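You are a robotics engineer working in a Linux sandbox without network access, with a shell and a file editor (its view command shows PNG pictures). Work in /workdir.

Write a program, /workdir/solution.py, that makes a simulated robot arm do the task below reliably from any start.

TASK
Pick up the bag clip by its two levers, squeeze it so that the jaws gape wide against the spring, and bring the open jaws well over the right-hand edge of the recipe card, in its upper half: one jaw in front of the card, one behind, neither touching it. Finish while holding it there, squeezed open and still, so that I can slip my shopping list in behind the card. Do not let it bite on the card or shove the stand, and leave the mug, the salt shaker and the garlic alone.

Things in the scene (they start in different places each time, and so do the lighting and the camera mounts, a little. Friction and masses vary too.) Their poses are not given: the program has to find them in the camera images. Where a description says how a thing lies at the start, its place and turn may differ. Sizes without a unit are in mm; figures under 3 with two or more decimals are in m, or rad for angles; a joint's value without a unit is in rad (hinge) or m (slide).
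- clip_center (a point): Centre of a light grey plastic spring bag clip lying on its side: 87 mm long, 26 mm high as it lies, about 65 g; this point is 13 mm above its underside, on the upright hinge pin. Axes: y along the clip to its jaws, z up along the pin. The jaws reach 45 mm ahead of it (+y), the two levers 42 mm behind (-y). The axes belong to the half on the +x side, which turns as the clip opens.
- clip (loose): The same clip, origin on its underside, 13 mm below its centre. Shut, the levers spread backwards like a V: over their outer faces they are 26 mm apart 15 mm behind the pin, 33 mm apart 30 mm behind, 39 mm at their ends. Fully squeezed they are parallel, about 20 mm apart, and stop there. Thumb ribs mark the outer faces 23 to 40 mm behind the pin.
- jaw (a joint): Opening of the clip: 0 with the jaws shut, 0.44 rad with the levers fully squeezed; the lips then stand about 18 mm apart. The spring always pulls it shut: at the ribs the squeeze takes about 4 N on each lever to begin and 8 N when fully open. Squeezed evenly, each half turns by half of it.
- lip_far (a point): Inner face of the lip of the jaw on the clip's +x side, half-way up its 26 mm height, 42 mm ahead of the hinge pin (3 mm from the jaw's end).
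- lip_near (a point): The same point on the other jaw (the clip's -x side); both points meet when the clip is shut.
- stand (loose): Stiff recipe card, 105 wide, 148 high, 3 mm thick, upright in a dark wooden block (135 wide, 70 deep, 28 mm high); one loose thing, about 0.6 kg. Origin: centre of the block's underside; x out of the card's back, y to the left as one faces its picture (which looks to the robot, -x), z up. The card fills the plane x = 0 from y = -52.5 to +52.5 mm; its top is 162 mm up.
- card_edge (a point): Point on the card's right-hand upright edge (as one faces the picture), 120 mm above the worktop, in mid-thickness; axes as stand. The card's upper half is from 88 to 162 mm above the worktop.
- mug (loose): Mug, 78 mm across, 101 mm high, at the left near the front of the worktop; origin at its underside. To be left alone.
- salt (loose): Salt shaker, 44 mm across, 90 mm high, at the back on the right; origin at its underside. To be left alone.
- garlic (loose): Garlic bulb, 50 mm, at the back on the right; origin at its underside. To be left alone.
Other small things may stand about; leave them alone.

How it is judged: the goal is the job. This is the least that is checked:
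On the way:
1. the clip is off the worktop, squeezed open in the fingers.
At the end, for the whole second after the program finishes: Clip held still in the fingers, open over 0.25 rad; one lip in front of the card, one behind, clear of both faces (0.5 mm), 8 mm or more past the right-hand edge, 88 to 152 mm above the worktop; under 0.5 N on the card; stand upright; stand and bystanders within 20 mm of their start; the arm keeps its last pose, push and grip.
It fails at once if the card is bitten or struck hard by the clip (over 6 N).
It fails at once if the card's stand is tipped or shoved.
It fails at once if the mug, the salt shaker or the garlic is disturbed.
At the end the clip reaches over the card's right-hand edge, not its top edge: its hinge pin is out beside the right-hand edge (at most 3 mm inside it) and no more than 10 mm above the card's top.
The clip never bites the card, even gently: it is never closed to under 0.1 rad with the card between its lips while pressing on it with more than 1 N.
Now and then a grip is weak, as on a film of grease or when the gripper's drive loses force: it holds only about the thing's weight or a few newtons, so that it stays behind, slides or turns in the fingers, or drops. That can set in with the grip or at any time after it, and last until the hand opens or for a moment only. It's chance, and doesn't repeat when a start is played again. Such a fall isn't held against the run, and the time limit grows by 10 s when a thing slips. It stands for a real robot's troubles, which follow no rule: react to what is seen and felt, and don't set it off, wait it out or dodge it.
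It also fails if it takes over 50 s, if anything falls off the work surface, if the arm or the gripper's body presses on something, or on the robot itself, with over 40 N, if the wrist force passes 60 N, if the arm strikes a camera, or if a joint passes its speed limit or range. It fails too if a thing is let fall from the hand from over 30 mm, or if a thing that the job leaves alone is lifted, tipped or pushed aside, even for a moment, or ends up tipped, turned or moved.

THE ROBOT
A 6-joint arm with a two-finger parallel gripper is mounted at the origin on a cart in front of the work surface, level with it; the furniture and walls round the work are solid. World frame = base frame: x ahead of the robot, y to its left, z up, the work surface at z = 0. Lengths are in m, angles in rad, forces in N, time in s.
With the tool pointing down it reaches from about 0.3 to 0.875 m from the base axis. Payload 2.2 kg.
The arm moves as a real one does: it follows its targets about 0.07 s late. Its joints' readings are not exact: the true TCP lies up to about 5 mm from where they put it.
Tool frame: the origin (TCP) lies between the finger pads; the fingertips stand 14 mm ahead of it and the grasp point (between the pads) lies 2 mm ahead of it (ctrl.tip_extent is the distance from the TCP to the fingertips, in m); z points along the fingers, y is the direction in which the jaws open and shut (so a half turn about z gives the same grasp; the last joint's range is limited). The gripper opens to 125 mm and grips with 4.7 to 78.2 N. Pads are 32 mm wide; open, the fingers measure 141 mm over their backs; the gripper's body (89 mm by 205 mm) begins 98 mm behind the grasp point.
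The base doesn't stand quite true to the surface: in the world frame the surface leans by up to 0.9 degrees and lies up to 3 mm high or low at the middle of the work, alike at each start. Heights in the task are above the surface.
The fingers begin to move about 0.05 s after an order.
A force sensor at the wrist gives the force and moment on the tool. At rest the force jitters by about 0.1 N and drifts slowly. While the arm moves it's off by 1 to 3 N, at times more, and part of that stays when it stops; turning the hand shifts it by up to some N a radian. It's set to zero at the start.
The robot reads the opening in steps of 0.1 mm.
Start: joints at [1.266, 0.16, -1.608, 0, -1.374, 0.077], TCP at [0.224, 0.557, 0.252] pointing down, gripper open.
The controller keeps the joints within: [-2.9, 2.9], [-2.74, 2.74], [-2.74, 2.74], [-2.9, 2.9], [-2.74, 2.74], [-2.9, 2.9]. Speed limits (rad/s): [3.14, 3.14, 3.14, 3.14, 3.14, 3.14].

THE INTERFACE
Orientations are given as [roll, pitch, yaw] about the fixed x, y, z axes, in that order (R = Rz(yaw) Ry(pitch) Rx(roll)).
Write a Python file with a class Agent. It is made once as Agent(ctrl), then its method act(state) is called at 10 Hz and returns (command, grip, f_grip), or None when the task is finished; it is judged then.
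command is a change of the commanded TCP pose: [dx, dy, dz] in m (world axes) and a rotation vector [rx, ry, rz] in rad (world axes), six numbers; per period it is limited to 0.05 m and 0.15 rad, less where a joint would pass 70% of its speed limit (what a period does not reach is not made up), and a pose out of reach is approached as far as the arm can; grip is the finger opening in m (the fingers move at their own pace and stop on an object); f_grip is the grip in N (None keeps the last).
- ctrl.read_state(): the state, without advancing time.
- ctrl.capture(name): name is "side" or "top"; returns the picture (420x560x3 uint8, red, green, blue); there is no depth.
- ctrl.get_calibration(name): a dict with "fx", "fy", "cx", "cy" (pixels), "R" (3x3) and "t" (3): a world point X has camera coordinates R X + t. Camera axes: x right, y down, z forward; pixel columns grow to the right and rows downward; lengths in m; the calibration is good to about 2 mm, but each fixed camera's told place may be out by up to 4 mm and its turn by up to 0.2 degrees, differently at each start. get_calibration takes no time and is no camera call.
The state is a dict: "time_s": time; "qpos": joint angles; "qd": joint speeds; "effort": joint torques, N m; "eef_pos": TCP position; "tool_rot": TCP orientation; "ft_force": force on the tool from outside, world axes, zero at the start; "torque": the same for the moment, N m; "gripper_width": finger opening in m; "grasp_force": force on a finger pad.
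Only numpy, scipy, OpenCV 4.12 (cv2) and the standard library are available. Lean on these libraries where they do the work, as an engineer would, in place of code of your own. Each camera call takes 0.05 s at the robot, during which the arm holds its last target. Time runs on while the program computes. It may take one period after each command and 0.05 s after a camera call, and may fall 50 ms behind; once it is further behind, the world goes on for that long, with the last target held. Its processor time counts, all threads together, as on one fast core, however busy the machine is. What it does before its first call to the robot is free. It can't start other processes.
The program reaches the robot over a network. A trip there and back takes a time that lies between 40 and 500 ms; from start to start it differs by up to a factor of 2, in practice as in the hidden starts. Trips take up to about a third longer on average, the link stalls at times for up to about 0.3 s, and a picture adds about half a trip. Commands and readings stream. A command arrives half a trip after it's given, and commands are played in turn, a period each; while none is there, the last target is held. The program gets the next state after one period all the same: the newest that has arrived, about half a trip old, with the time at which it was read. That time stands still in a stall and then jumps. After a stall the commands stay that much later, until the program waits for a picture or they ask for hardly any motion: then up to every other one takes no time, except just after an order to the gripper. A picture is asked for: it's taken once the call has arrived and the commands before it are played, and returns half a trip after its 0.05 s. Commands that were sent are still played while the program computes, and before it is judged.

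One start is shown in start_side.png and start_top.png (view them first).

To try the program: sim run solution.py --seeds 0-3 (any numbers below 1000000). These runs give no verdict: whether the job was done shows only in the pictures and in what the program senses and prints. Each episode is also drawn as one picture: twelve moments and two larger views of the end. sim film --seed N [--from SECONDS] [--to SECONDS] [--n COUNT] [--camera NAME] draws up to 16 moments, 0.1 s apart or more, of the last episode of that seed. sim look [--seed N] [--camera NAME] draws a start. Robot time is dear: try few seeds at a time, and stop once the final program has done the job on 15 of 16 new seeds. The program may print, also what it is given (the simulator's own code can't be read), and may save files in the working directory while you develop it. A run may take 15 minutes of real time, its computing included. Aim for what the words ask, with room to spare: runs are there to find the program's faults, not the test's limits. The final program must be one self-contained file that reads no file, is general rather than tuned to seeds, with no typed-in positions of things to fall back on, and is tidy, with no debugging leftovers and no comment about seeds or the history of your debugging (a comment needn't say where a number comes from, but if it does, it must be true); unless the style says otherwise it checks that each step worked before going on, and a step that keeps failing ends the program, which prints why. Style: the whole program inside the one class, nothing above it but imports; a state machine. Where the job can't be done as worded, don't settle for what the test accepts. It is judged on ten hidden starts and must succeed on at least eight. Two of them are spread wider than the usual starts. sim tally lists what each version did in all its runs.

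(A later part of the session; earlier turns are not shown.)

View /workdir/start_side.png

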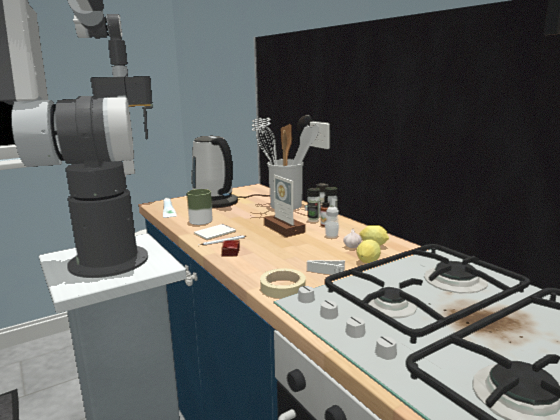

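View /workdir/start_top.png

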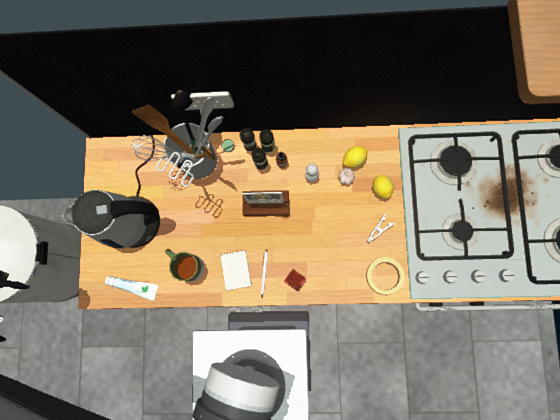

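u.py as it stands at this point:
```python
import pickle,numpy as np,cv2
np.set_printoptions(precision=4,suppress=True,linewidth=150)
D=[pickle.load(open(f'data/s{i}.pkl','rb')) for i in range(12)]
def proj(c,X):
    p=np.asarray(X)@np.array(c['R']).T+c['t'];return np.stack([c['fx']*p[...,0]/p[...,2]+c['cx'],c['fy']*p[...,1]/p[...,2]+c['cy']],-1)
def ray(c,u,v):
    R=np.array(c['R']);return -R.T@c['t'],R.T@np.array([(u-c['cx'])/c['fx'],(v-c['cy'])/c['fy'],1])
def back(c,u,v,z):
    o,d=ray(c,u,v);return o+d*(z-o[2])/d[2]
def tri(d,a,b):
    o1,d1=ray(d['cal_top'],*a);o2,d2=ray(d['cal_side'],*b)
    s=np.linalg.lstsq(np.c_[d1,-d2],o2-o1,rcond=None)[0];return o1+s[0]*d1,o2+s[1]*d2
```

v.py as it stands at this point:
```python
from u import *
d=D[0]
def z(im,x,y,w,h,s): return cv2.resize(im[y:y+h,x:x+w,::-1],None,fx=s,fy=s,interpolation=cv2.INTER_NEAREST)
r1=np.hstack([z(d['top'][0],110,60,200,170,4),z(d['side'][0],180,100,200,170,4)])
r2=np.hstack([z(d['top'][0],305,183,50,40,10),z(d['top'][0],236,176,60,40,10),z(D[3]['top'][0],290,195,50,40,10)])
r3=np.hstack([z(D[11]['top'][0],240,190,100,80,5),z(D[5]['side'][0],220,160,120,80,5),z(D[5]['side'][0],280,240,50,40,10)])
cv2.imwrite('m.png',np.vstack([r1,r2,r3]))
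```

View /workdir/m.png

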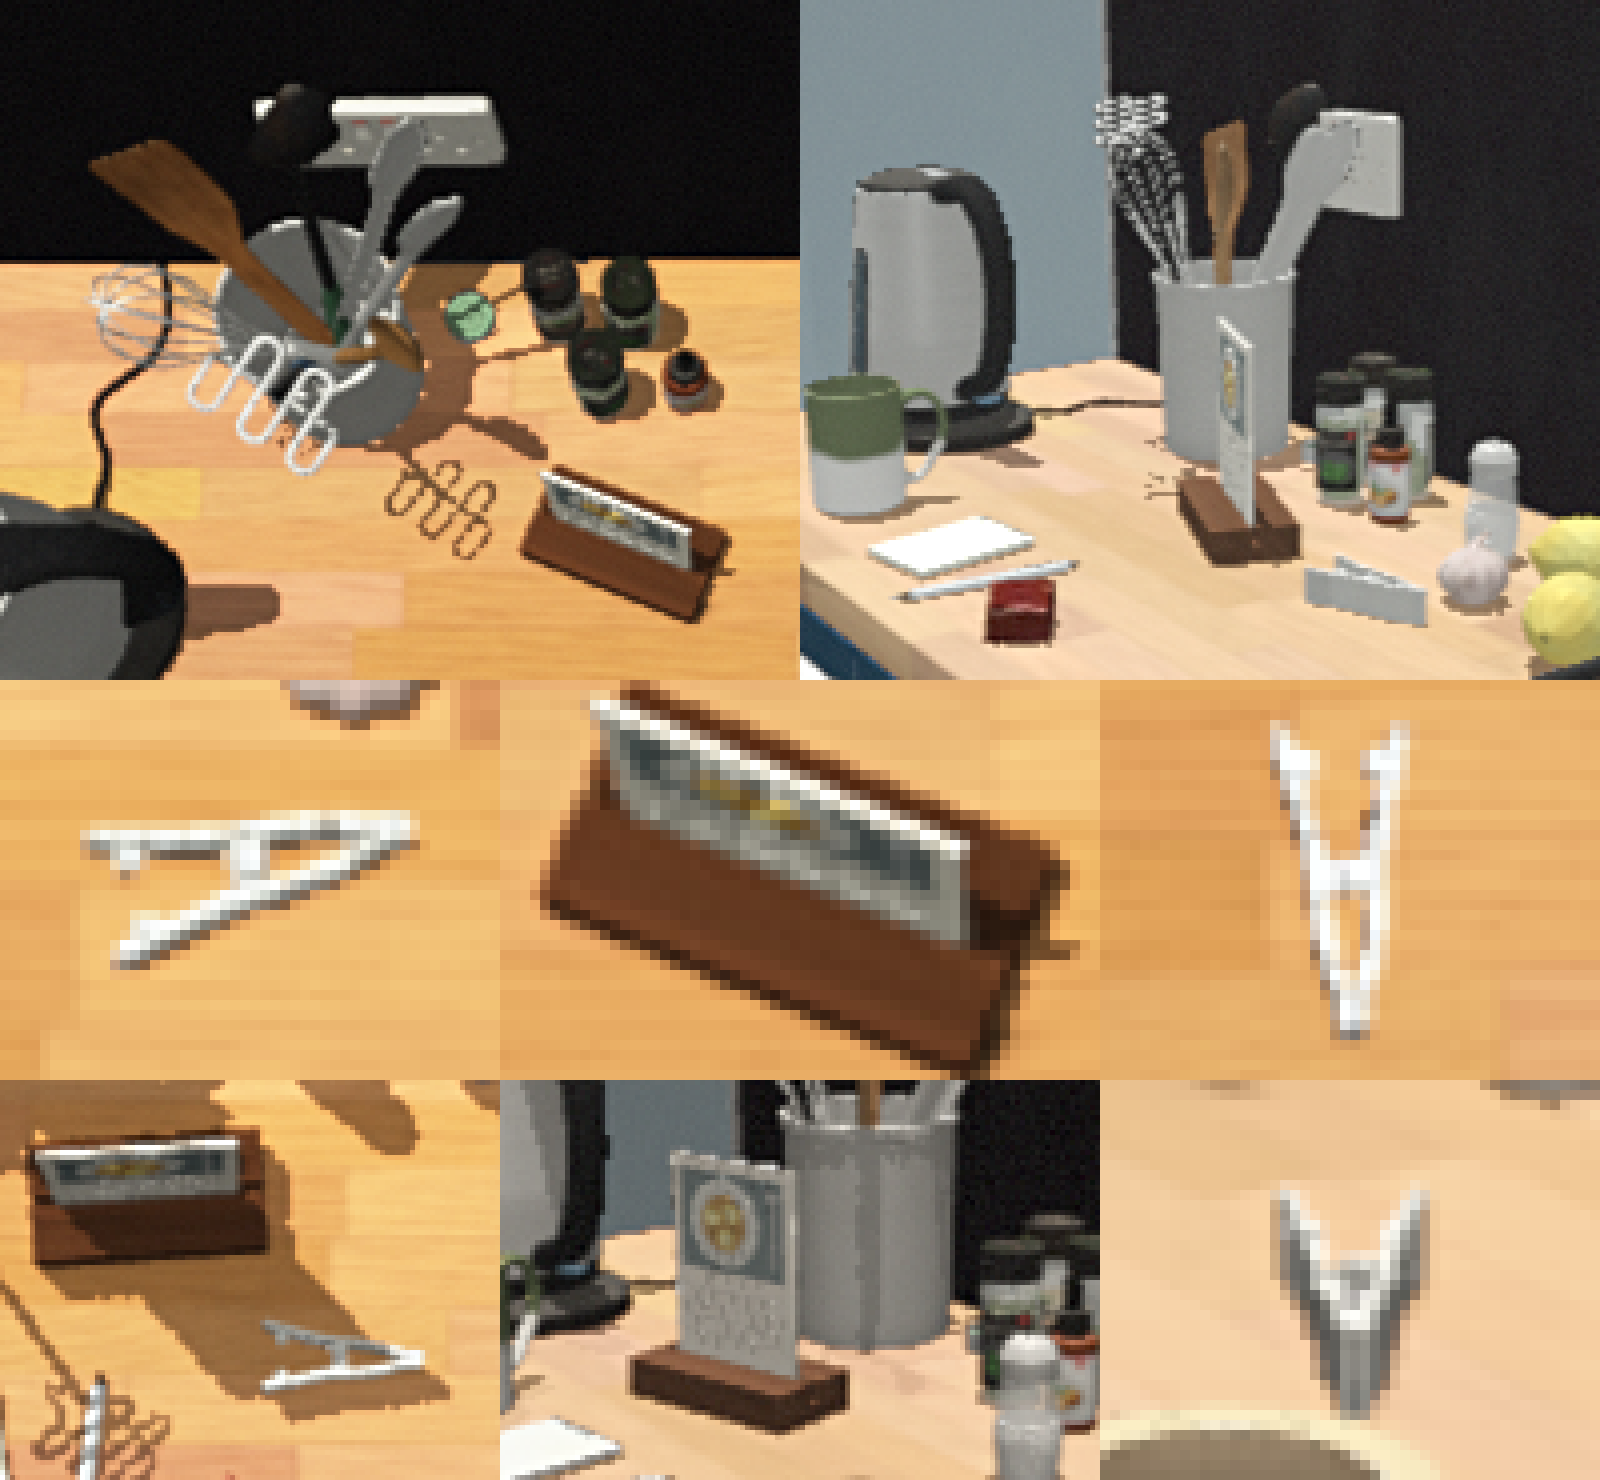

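```bash
cd /workdir; cat > vis.py <<'E'
import cv2
import numpy as np
from scipy.optimize import least_squares
from scipy.spatial.transform import Rotation


class Agent:
    MAP_ORIGIN = np.array([0.20, -0.60])    # corner of the searched part of the worktop
    MAP_SIZE = (300, 540)
    MAP_STEP = 0.002
    FINE = 5                                # oversampling of rendered models

    # ------------------------------------------------------------------ shapes
    # A shape is a list of convex solids, each a list of (corners, colour label)
    # faces that run anticlockwise as seen from outside.

    @staticmethod
    def prism(outline_mm, low_mm, high_mm, top, sides):
        outline = np.array(outline_mm, np.float32)
        if cv2.contourArea(outline, True) < 0:
            outline = outline[::-1]
        n = len(outline)
        low, high = (np.c_[outline, np.full(n, z)] / 1000 for z in (low_mm, high_mm))
        walls = [(np.array([low[i], low[(i + 1) % n], high[(i + 1) % n], high[i]]),
                  sides[i % len(sides)]) for i in range(n)]
        return walls + [(low[::-1], sides[0]), (high, top)]

    @classmethod
    def box(cls, x, y, z, top, sides):
        return cls.prism([(x[0], y[0]), (x[1], y[0]), (x[1], y[1]), (x[0], y[1])], *z, top, sides)

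    @classmethod
    def clip_shape(cls, opening):
        """The clip about its centre, jaws along +x."""
        lever = [(-42, 19.3), (0, 9.8), (0, 6.0), (-42, 15.6)]
        jaw = [(0, 9.8), (45, 3.6), (45, 0), (38, 0.6), (0, 6.0)]
        stop = [(-37, 14.6), (-31, 13.2), (-32.4, 7.4), (-38.4, 8.8)]
        faces = cls.box((-4.5, 4.5), (-7, 7), (-13, 13), 1, [2])
        for side in (1, -1):
            turn = Rotation.from_euler("z", side * opening / 2).as_matrix()[:2, :2]
            for part in (lever, jaw, stop):
                faces += cls.prism(np.array(part) * (1, side) @ turn.T, -13, 13, 1, [2])
        return sorted(faces, key=lambda face: -face[1])

    @classmethod
    def stand_shape(cls):
        picture = np.array([[-1.5, 47, 96], [-1.5, -47, 96], [-1.5, -47, 156], [-1.5, 47, 156]]) / 1000
        return (cls.box((-35, 35), (-67.5, 67.5), (0, 28), 1, [2, 3])
                + cls.box((-1.5, 1.5), (-52.5, 52.5), (28, 162), 4, [5]) + [(picture, 6)])

    @staticmethod
    def placed(shape, position, yaw, pitch=0.0, roll=0.0):
        turn = Rotation.from_euler("xyz", [roll, pitch, yaw]).as_matrix()
        return [(corners @ turn.T + position, label) for corners, label in shape]

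    @staticmethod
    def project(cam, points):
        p = np.asarray(points) @ np.asarray(cam["R"]).T + cam["t"]
        return p[..., :2] / p[..., 2:] * (cam["fx"], cam["fy"]) + (cam["cx"], cam["cy"])

    def coverage(self, cam, shape, window):
        """Share of each pixel of the window that each colour label covers."""
        x, y, w, h = window
        quads = self.project(cam, [corners for corners, _ in shape])
        a, b = quads[:, 2] - quads[:, 0], quads[:, 3] - quads[:, 1]
        facing = a[:, 0] * b[:, 1] < a[:, 1] * b[:, 0]
        quads = np.round(((quads - (x, y) + 0.5) * self.FINE - 0.5) * 16).astype(np.int32)
        canvas = np.zeros((h * self.FINE, w * self.FINE), np.uint8)
        for quad, (_, label), seen in zip(quads, shape, facing):
            if seen:
                cv2.fillConvexPoly(canvas, quad, label, shift=4)
        labels = range(1, max(label for _, label in shape) + 1)
        layers = [cv2.resize(cv2.compare(canvas, k, cv2.CMP_EQ), (w, h), interpolation=cv2.INTER_AREA)
                  for k in labels]
        return cv2.GaussianBlur(np.dstack(layers).astype(np.float32) / 255, (3, 3), 0.7)

    def view(self, cam, image, shape, background=None, margin=5):
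        corners = self.project(cam, [c for c, _ in shape]).reshape(-1, 2)
        size = image.shape[1::-1]
        x, y = np.clip(corners.min(0).astype(int) - margin, 0, np.subtract(size, 4))
        x1, y1 = np.clip(corners.max(0).astype(int) + margin + 2, (x + 4, y + 4), size)
        window = (x, y, x1 - x, y1 - y)
        inside = (self.coverage(cam, shape, window).sum(2) > 0.3).astype(np.uint8)
        near = cv2.distanceTransform(1 - inside, cv2.DIST_L2, 3) <= margin
        def pixels(picture):
            return np.atleast_3d(cv2.GaussianBlur(picture[y:y1, x:x1], (3, 3), 0.6))[near]
        return dict(cam=cam, window=window, near=near, seen=pixels(image),
                    behind=None if background is None else pixels(background))

    def mismatch(self, view, shape):
        cover = self.coverage(view["cam"], shape, view["window"])[view["near"]]
        rest = 1 - cover.sum(1, keepdims=True)
        seen = view["seen"]
        if view["behind"] is None:
            cover = np.hstack([cover, rest])
        else:
            seen = seen - rest * view["behind"]
        colours = np.linalg.solve(cover.T @ cover + 0.01 * np.eye(cover.shape[1]), cover.T @ seen)
        view['colours']=colours
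        error = (seen - cover @ colours) / 25
        return (error / (1 + (error ** 2).mean(1, keepdims=True)) ** 0.3).ravel()

    @staticmethod
    def fit(residual, start, steps):
        steps = np.array(steps, float)
        def f(u):
            return residual(start + u * steps)
        def jacobian(u):
            return np.stack([(f(u + e) - f(u - e)) / 2 for e in np.eye(len(u))], 1)
        result = least_squares(f, np.zeros(len(steps)), jacobian, x_scale=4.0, ftol=1e-4, xtol=1e-3, max_nfev=20)
        return start + result.x * steps, 2 * result.cost

    def features(self, image):
        """Maps of how grey, and how dark and unlike the worktop, each pixel is."""
        rgb = image.reshape(-1, 3)[::7]
        wood = np.median(rgb[(rgb[:, 0] > 110) & (rgb[:, 0] - rgb[:, 2] > 0.2 * rgb[:, 0])], axis=0)
        r, g, b = cv2.split(image)
        k = wood[2] / wood[0]
        grey = (b - k * r) / (1 - k)
        unlike = np.clip(np.abs(g / (r + 1) - wood[1] / wood[0]) / 0.08, 0, 1)
        dark = np.clip((0.9 - r / wood[0]) / 0.3, 0, 1)
        return grey, (unlike * dark).astype(np.float32)

    def worktop_map(self, cam, image, z):
        cells = np.dstack(np.meshgrid(*map(np.arange, self.MAP_SIZE)))
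        points = np.dstack([self.MAP_ORIGIN + cells * self.MAP_STEP, np.full(cells.shape[:2], z)])
        return cv2.remap(image, self.project(cam, points).astype(np.float32), None, cv2.INTER_LINEAR)

    def search(self, chart, shape, radius, yaws):
        half = int(radius / self.MAP_STEP)
        best = (-1.0, None)
        for yaw in yaws:
            template = np.zeros((2 * half + 1,) * 2, np.float32)
            for corners, _ in self.placed(shape, 0, yaw):
                cv2.fillConvexPoly(template, np.int32((corners[:, :2] / self.MAP_STEP + half) * 16), 1, shift=4)
            template = cv2.GaussianBlur(template, (0, 0), 0.8)
            _, score, _, cell = cv2.minMaxLoc(cv2.matchTemplate(chart, template, cv2.TM_CCOEFF_NORMED, mask=cv2.dilate((template>0.3).astype(np.uint8),np.ones((11,11),np.uint8))))
            if score > best[0]:
                best = (score, np.r_[self.MAP_ORIGIN + np.add(cell, half) * self.MAP_STEP, yaw])
        return best
E
cat > v.py <<'E'
from u import *
from vis import Agent
import time
cv2.setNumThreads(1)
A=Agent();S=A.stand_shape();C=A.clip_shape(0)
print('masher',tri(D[0],(110+305/4,60+472/4),(180+300/4,100+135/4)),tri(D[0],(110+325/4,60+372/4),(180+362/4,100+125/4)))
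def over(cam,im,sh,sz=32,s=5):
    c=A.project(cam,[q for q,_ in sh]);m=((c.reshape(-1,2).min(0)+c.reshape(-1,2).max(0))/2).astype(int)-sz
    o=cv2.resize(im[m[1]:m[1]+2*sz,m[0]:m[0]+2*sz,::-1].astype(np.uint8),None,fx=s,fy=s,interpolation=cv2.INTER_CUBIC)
    for q in c:
        if cv2.contourArea(q.astype(np.float32),True)<0: cv2.polylines(o,[np.int32(((q-m+.5)*s-.5)*16)],True,(255,0,0),1,cv2.LINE_AA,4)
    return o
rows=[]
for i,d in enumerate(D):
    t=time.process_time();cam=d['cal_top'];im=d['top'][0].astype(np.float32);g,k=A.features(im)
    cs=d['cal_side'];ims=d['side'][0].astype(np.float32)
    sc,c=A.search(A.worktop_map(cam,g,.024),C,.06,np.arange(0,6.28,.15))
    ss,s=A.search(A.worktop_map(cam,k,.028),S,.09,np.arange(-1.2,1.21,.1));t1=time.process_time()
    fc=lambda p:A.placed(C,[p[0],p[1],.013],p[2]); fs=lambda p:A.placed(S,[p[0],p[1],0],p[2])
    v=A.view(cam,g,fc(c));c2,e1=A.fit(lambda p:A.mismatch(v,fc(p)),c,[.001,.001,.02])
    v=A.view(cam,im,fs(s));s2,e2=A.fit(lambda p:A.mismatch(v,fs(p)),s,[.001,.001,.02])
    v=A.view(cam,g,fs(s2));s4,e2=A.fit(lambda p:A.mismatch(v,fs(p)),s2,[.001,.001,.02])
    v=A.view(cs,ims,fs(s2));R=np.array(cs['R']);f=lambda p:A.placed(S,np.r_[s2[:2],0]+p@R[:2],s2[2]);s3,e3=A.fit(lambda p:A.mismatch(v,f(p)),np.zeros(2),[.001,.001])
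    v=A.view(cs,ims,fc(c2));f2=lambda p:A.placed(C,np.r_[c2[:2],.013]+p@R[:2],c2[2]);c3,e3=A.fit(lambda p:A.mismatch(v,f2(p)),np.zeros(2),[.001,.001])
    print(i,'%.2f %.2f'%(sc,ss),c2,s2,(s4-s2)*1000,s3*1000,c3*1000,'%.2f %.2f'%(t1-t,time.process_time()-t1))
    rows.append(np.vstack([over(cam,im,fc(c2),20,8),over(cam,im,fs(s2)),over(cs,ims,f(s3)),over(cs,ims,f2(c3),20,8)]))
cv2.imwrite('m.png',np.hstack([rows[i] for i in (0,1,4,6,10,11)]))
E
python3 v.py
```

View /workdir/m.png

```text
masher (array([0.5077, 0.1148, 0.2873]), array([0.5078, 0.1148, 0.2873])) (array([0.567 , 0.1039, 0.2926]), array([0.5623, 0.1067, 0.2919]))
Traceback (most recent call last):
  File "/workdir/v.py", line 20, in <module>
    v=A.view(cam,g,fc(c));c2,e1=A.fit(lambda p:A.mismatch(v,fc(p)),c,[.001,.001,.02])
  File "/workdir/vis.py", line 78, in view
    corners = self.project(cam, [c for c, _ in shape]).reshape(-1, 2)
              ~~~~~~~~~~~~^^^^^^^^^^^^^^^^^^^^^^^^^^^^
  File "/workdir/vis.py", line 58, in project
    p = np.asarray(points) @ np.asarray(cam["R"]).T + cam["t"]
        ~~~~~~~~~~^^^^^^^^
ValueError: setting an array element with a sequence. The requested array has an inhomogeneous shape after 1 dimensions. The detected shape was (44,) + inhomogeneous part.
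```

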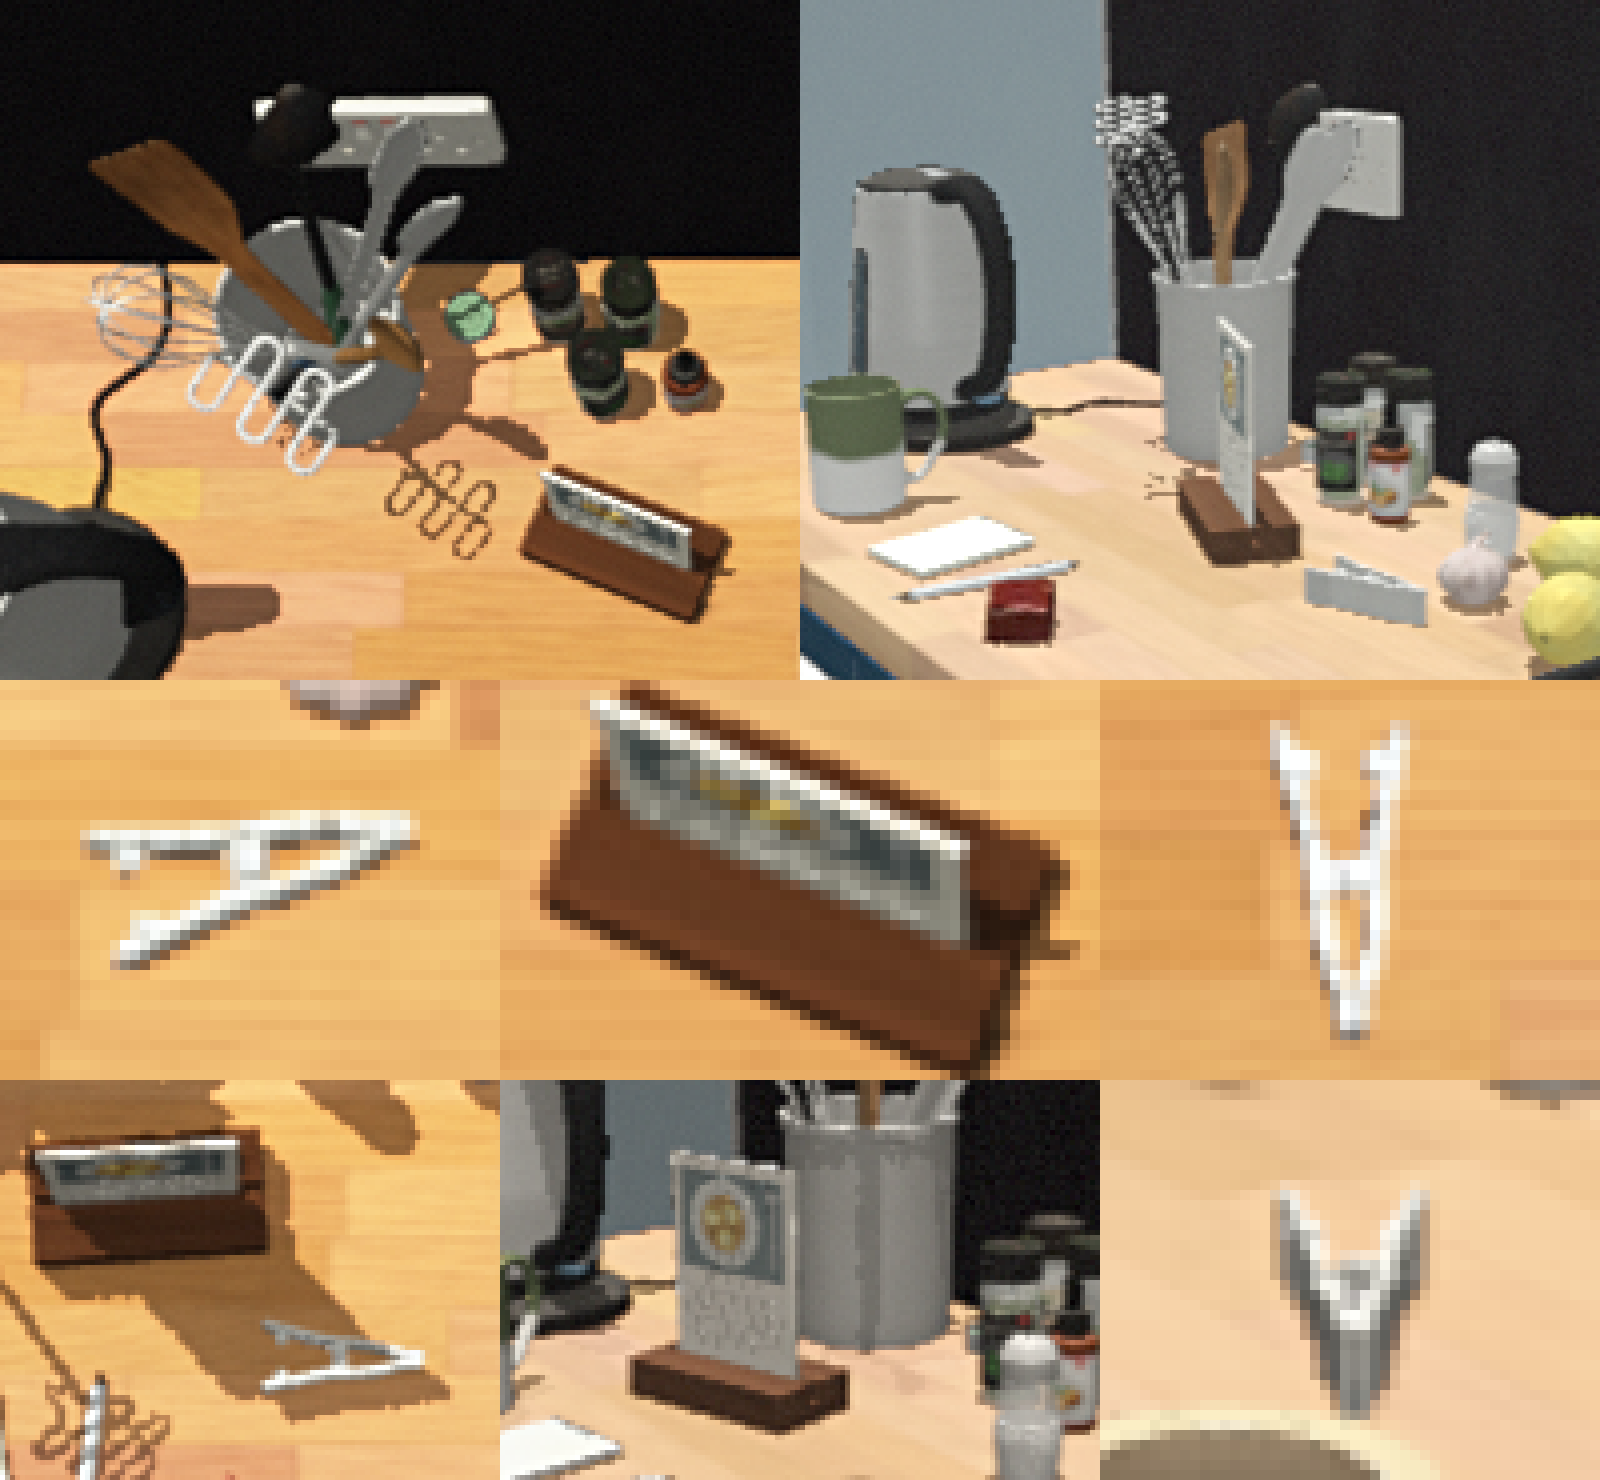

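```bash
cd /workdir; sed -i 's/(45, 0), (38, 0.6), (0, 6.0)/(45, -0.4), (0, 6.0)/' vis.py; python3 v.py
```

View /workdir/m.png

```text
masher (array([0.5077, 0.1148, 0.2873]), array([0.5078, 0.1148, 0.2873])) (array([0.567 , 0.1039, 0.2926]), array([0.5623, 0.1067, 0.2919]))
0 0.92 inf [ 0.5024 -0.246   4.9461] [ 0.2979  0.1065 -1.3607] [ -1.2808   2.9927 -48.2288] [-2.7122  2.1245] [-3.3813  4.8213] 1.69 0.51
1 0.89 inf [ 0.4646 -0.2955  5.9629] [ 0.3042  0.0356 -1.4298] [0.0206 0.6011 6.2709] [ 0.5189 -2.7185] [7.5135 3.6394] 1.64 0.42
2 0.85 inf [ 0.4802 -0.3427  4.7389] [ 0.2862 -0.1869 -1.1032] [ -7.0539  -4.4721 -24.032 ] [-8.1076 -3.8855] [-3.7125 -0.2394] 1.61 1.21
3 0.91 inf [ 0.442  -0.2132  3.1616] [ 0.3067  0.1432 -1.195 ] [-0.0532  0.0242 -0.6322] [18.1496 -0.3218] [-0.8445  2.5101] 1.92 0.52
4 0.91 inf [ 0.4339 -0.2884  1.171 ] [ 0.2872 -0.1496 -0.7048] [0. 0. 0.] [-4.5978  6.5328] [4.868  2.8577] 1.62 0.23
5 0.84 inf [ 0.3939 -0.2883  4.1147] [ 0.2838 -0.1793 -1.1059] [  -0.4271   -2.0771 -101.5247] [-2.6616  3.5714] [-0.4052 -0.4256] 1.59 0.97
6 0.94 inf [ 0.4346 -0.1142  3.7547] [ 0.288  -0.182  -0.5002] [0. 0. 0.] [-10.7621  -5.4645] [-0.26   -0.5185] 1.85 0.20
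7 0.82 inf [ 0.4259 -0.2168  0.3701] [ 0.439  -0.279  -1.0526] [ 2.155   0.006  21.4782] [ 15.1273 -14.5761] [-4.901   2.1027] 1.62 0.56
8 0.83 inf [ 0.436  -0.2609  1.1417] [ 0.2882 -0.1439 -0.5959] [0. 0. 0.] [-4.5632 10.412 ] [4.6418 3.2362] 1.63 0.26
9 0.87 inf [ 0.4037 -0.3721  4.9124] [ 0.2874 -0.1745 -1.2084] [ -6.8273  -4.4157 -45.8603] [-17.3851   6.4935] [-5.6795  5.6603] 1.71 1.29
10 0.88 inf [ 0.4294 -0.2913  2.5914] [ 0.3902 -0.1806 -1.2734] [ 0.067   0.0584 -0.1348] [-2.5235  0.6965] [-1.0502 -0.7105] 1.78 0.34
11 0.86 inf [ 0.3786 -0.1931  4.6955] [ 0.2875 -0.2182 -0.003 ] [1.859  0.184  6.3707] [-0.769   0.1363] [ 7.5834 -9.2998] 1.60 0.17
```

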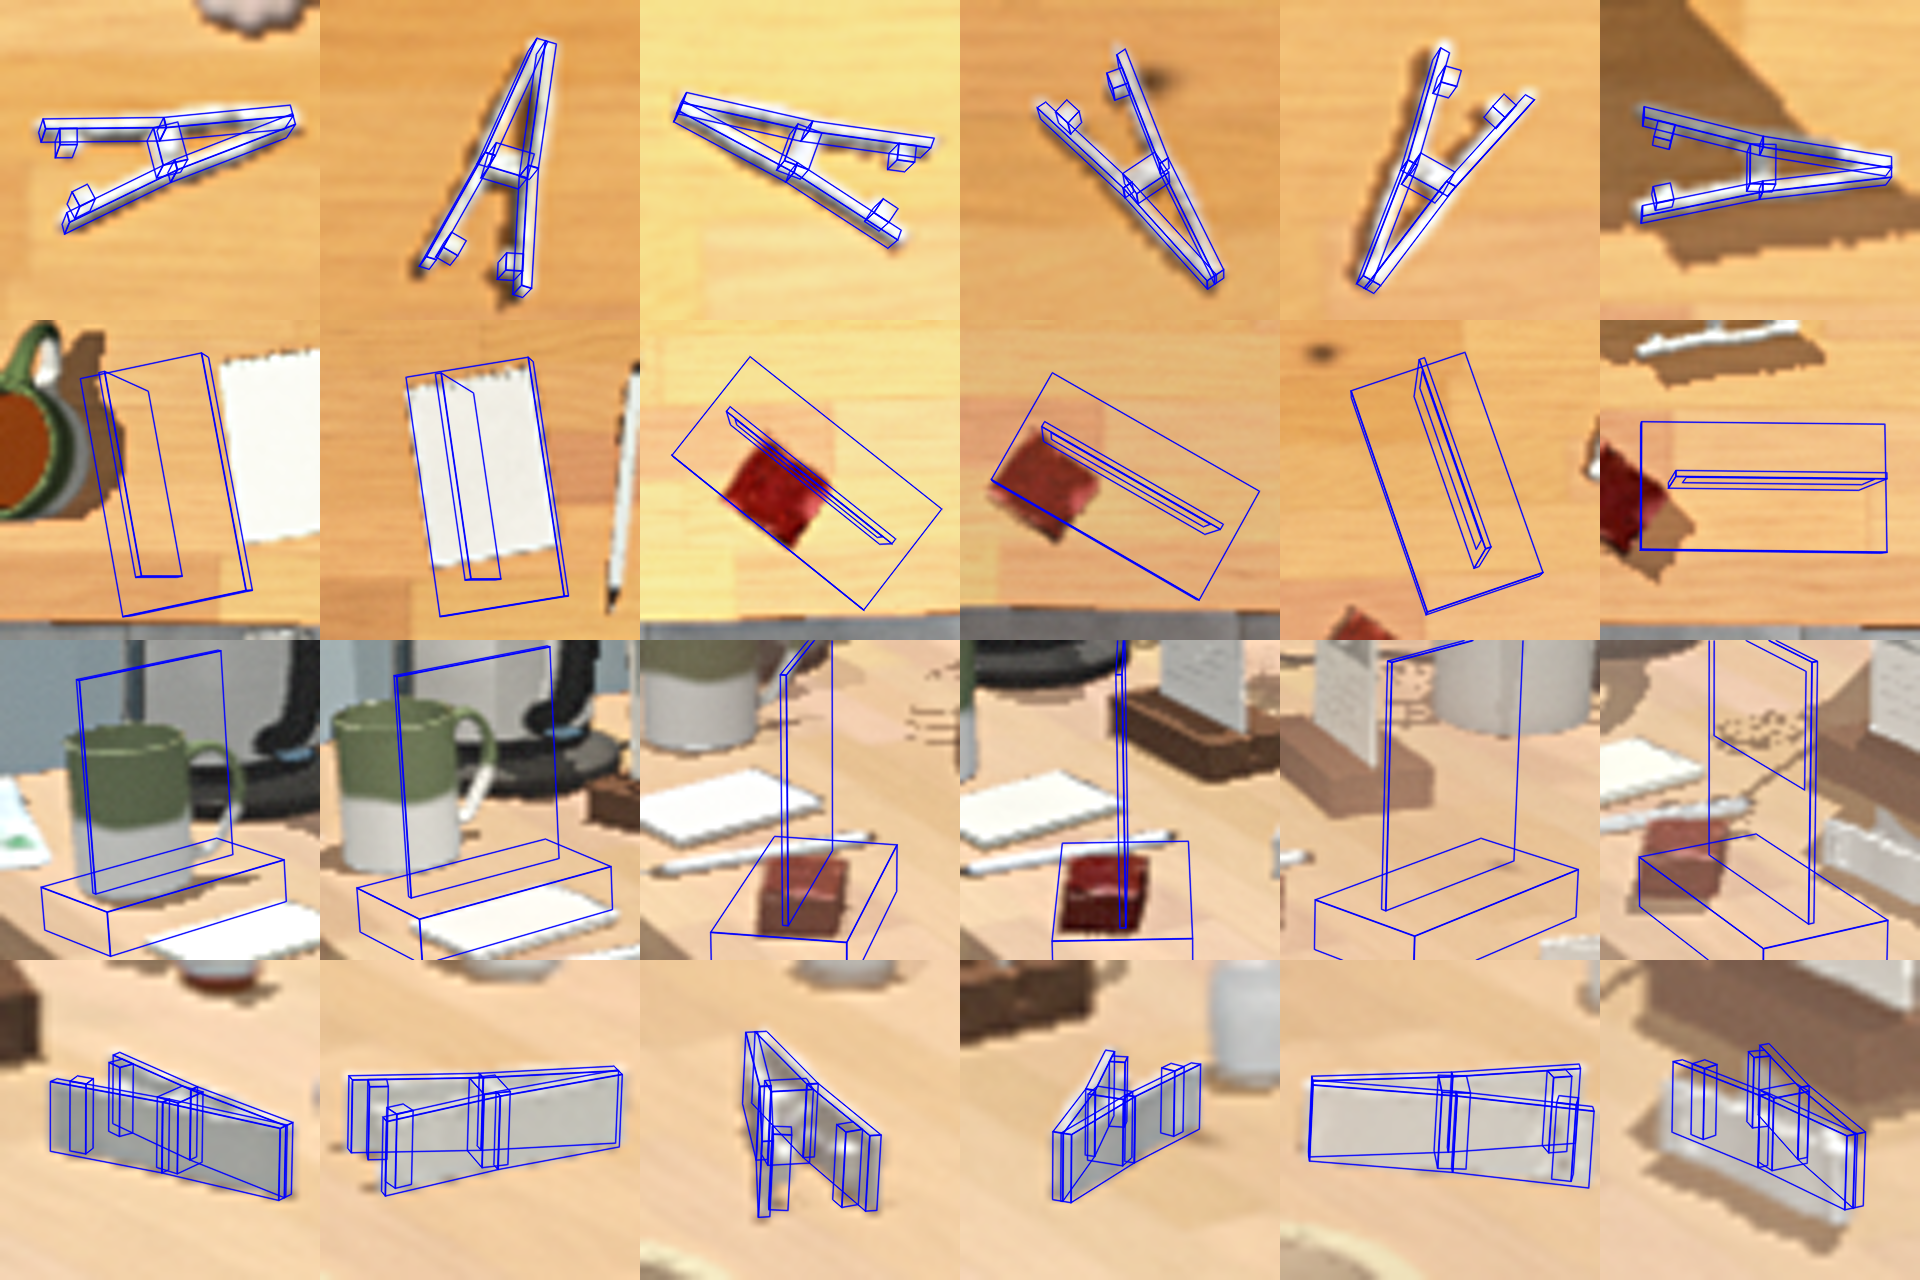

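```bash
cd /workdir; python3 - <<'E'
s=open('vis.py').read()
i=s.index('    def search(')
s=s[:i]+'''    def search(self, chart, shape, radius, yaws):
        half = int(radius / self.MAP_STEP)
        best = (-1.0, None)
        for yaw in yaws:
            template = np.zeros((2 * half + 1,) * 2, np.float32)
            for corners, _ in self.placed(shape, 0, yaw):
                cv2.fillConvexPoly(template, np.int32((corners[:, :2] / self.MAP_STEP + half) * 16), 1, shift=4)
            mask = cv2.dilate(template, np.ones((7, 7), np.uint8))
            mask /= mask.sum()
            template = cv2.GaussianBlur(template, (3, 3), 0.5)
            template -= (template * mask).sum()
            template *= mask / np.sqrt((template ** 2 * mask).sum())
            product, mean, square = (cv2.matchTemplate(a, b, cv2.TM_CCORR) for a, b in
                                     ((chart, template), (chart, mask), (chart ** 2, mask)))
            _, score, _, cell = cv2.minMaxLoc(product / np.sqrt(square - mean ** 2 + 0.005))
            if score > best[0]:
                best = (score, np.r_[self.MAP_ORIGIN + np.add(cell, half) * self.MAP_STEP, yaw])
        return best
'''
s=s.replace('(300, 540)','(210, 380)').replace('MAP_STEP = 0.002','MAP_STEP = 0.003').replace('[0.20, -0.60]','[0.17, -0.66]')
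open('vis.py','w').write(s)
s=open('v.py').read()
s=s.replace('(cam,g,.024)','(cam,g/255,.024)').replace("v=A.view(cs,ims,fc(c2))","gs,ks=A.features(ims);v=A.view(cs,gs,fc(c2))").replace('C,.06,','C,.063,')
open('v.py','w').write(s)
E
python3 v.py
```

View /workdir/m.png

```text
masher (array([0.5077, 0.1148, 0.2873]), array([0.5078, 0.1148, 0.2873])) (array([0.567 , 0.1039, 0.2926]), array([0.5623, 0.1067, 0.2919]))
0 0.87 0.86 [ 0.5029 -0.2461  4.9447] [ 0.5174 -0.0621 -0.3879] [ 0.5764  1.0412 -1.6056] [-3.9125  4.1453] [-3.5179  3.5942] 0.26 0.28
1 0.84 0.89 [ 0.4646 -0.2955  5.9629] [0.503  0.1503 0.3623] [-0.6156  0.0205 -4.4493] [7.2794 4.0506] [7.4938 3.3955] 0.22 0.26
2 0.80 0.79 [ 0.48   -0.3427  4.7373] [ 0.4615  0.003  -0.3244] [ 0.9647  2.3493 -2.8599] [-4.4305  0.2183] [-4.7364 -2.1361] 0.17 0.27
3 0.87 0.89 [ 0.442  -0.2133  3.1621] [ 0.4858 -0.0323 -0.3169] [ 0.4878  1.5082 -0.9006] [1.0198 2.1126] [-0.6059  2.2051] 0.18 0.28
4 0.87 0.88 [ 0.4339 -0.2884  1.171 ] [ 0.4927 -0.0357 -0.3373] [ 0.6339  1.4579 -3.1453] [2.5527 1.5501] [5.5277 1.8349] 0.21 0.26
5 0.79 0.93 [ 0.3936 -0.2879  4.1179] [0.4851 0.0555 0.2937] [-1.0492  0.8206 -0.0905] [-2.6679 -2.5479] [0.066  0.8347] 0.22 0.28
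6 0.90 0.86 [ 0.4346 -0.1142  3.7547] [0.4753 0.0867 0.0257] [-0.1323  1.522  -2.387 ] [ 0.4118 -1.4326] [-0.1887 -1.3814] 0.19 0.20
7 0.79 0.92 [ 0.4258 -0.2169  0.3689] [ 0.459   0.0888 -0.2187] [-0.2953  0.5616  1.095 ] [-5.152   1.2758] [-5.4974  2.1738] 0.18 0.21
8 0.78 0.91 [ 0.4366 -0.2615  1.1353] [0.4872 0.0101 0.2287] [-0.7052  0.9789  1.5014] [4.0665 3.6863] [3.7397 1.0597] 0.22 0.33
9 0.85 0.83 [ 0.4037 -0.3721  4.9124] [ 0.5429  0.0081 -0.2583] [0.7231 2.5575 4.8808] [-10.5798   2.0213] [-8.1135  3.1967] 0.23 0.41
10 0.84 0.84 [ 0.4297 -0.2914  2.5901] [ 0.4654  0.0678 -0.1414] [-0.0374  0.4995 -1.7592] [-2.9054 -0.2035] [-0.7091 -0.6318] 0.23 0.19
11 0.77 0.61 [ 0.3795 -0.1938  4.6951] [ 0.4583 -0.0865  0.0802] [0.5851 0.8933 0.2836] [11.7538 -4.3357] [ 3.0059 -3.7411] 0.22 0.32
```

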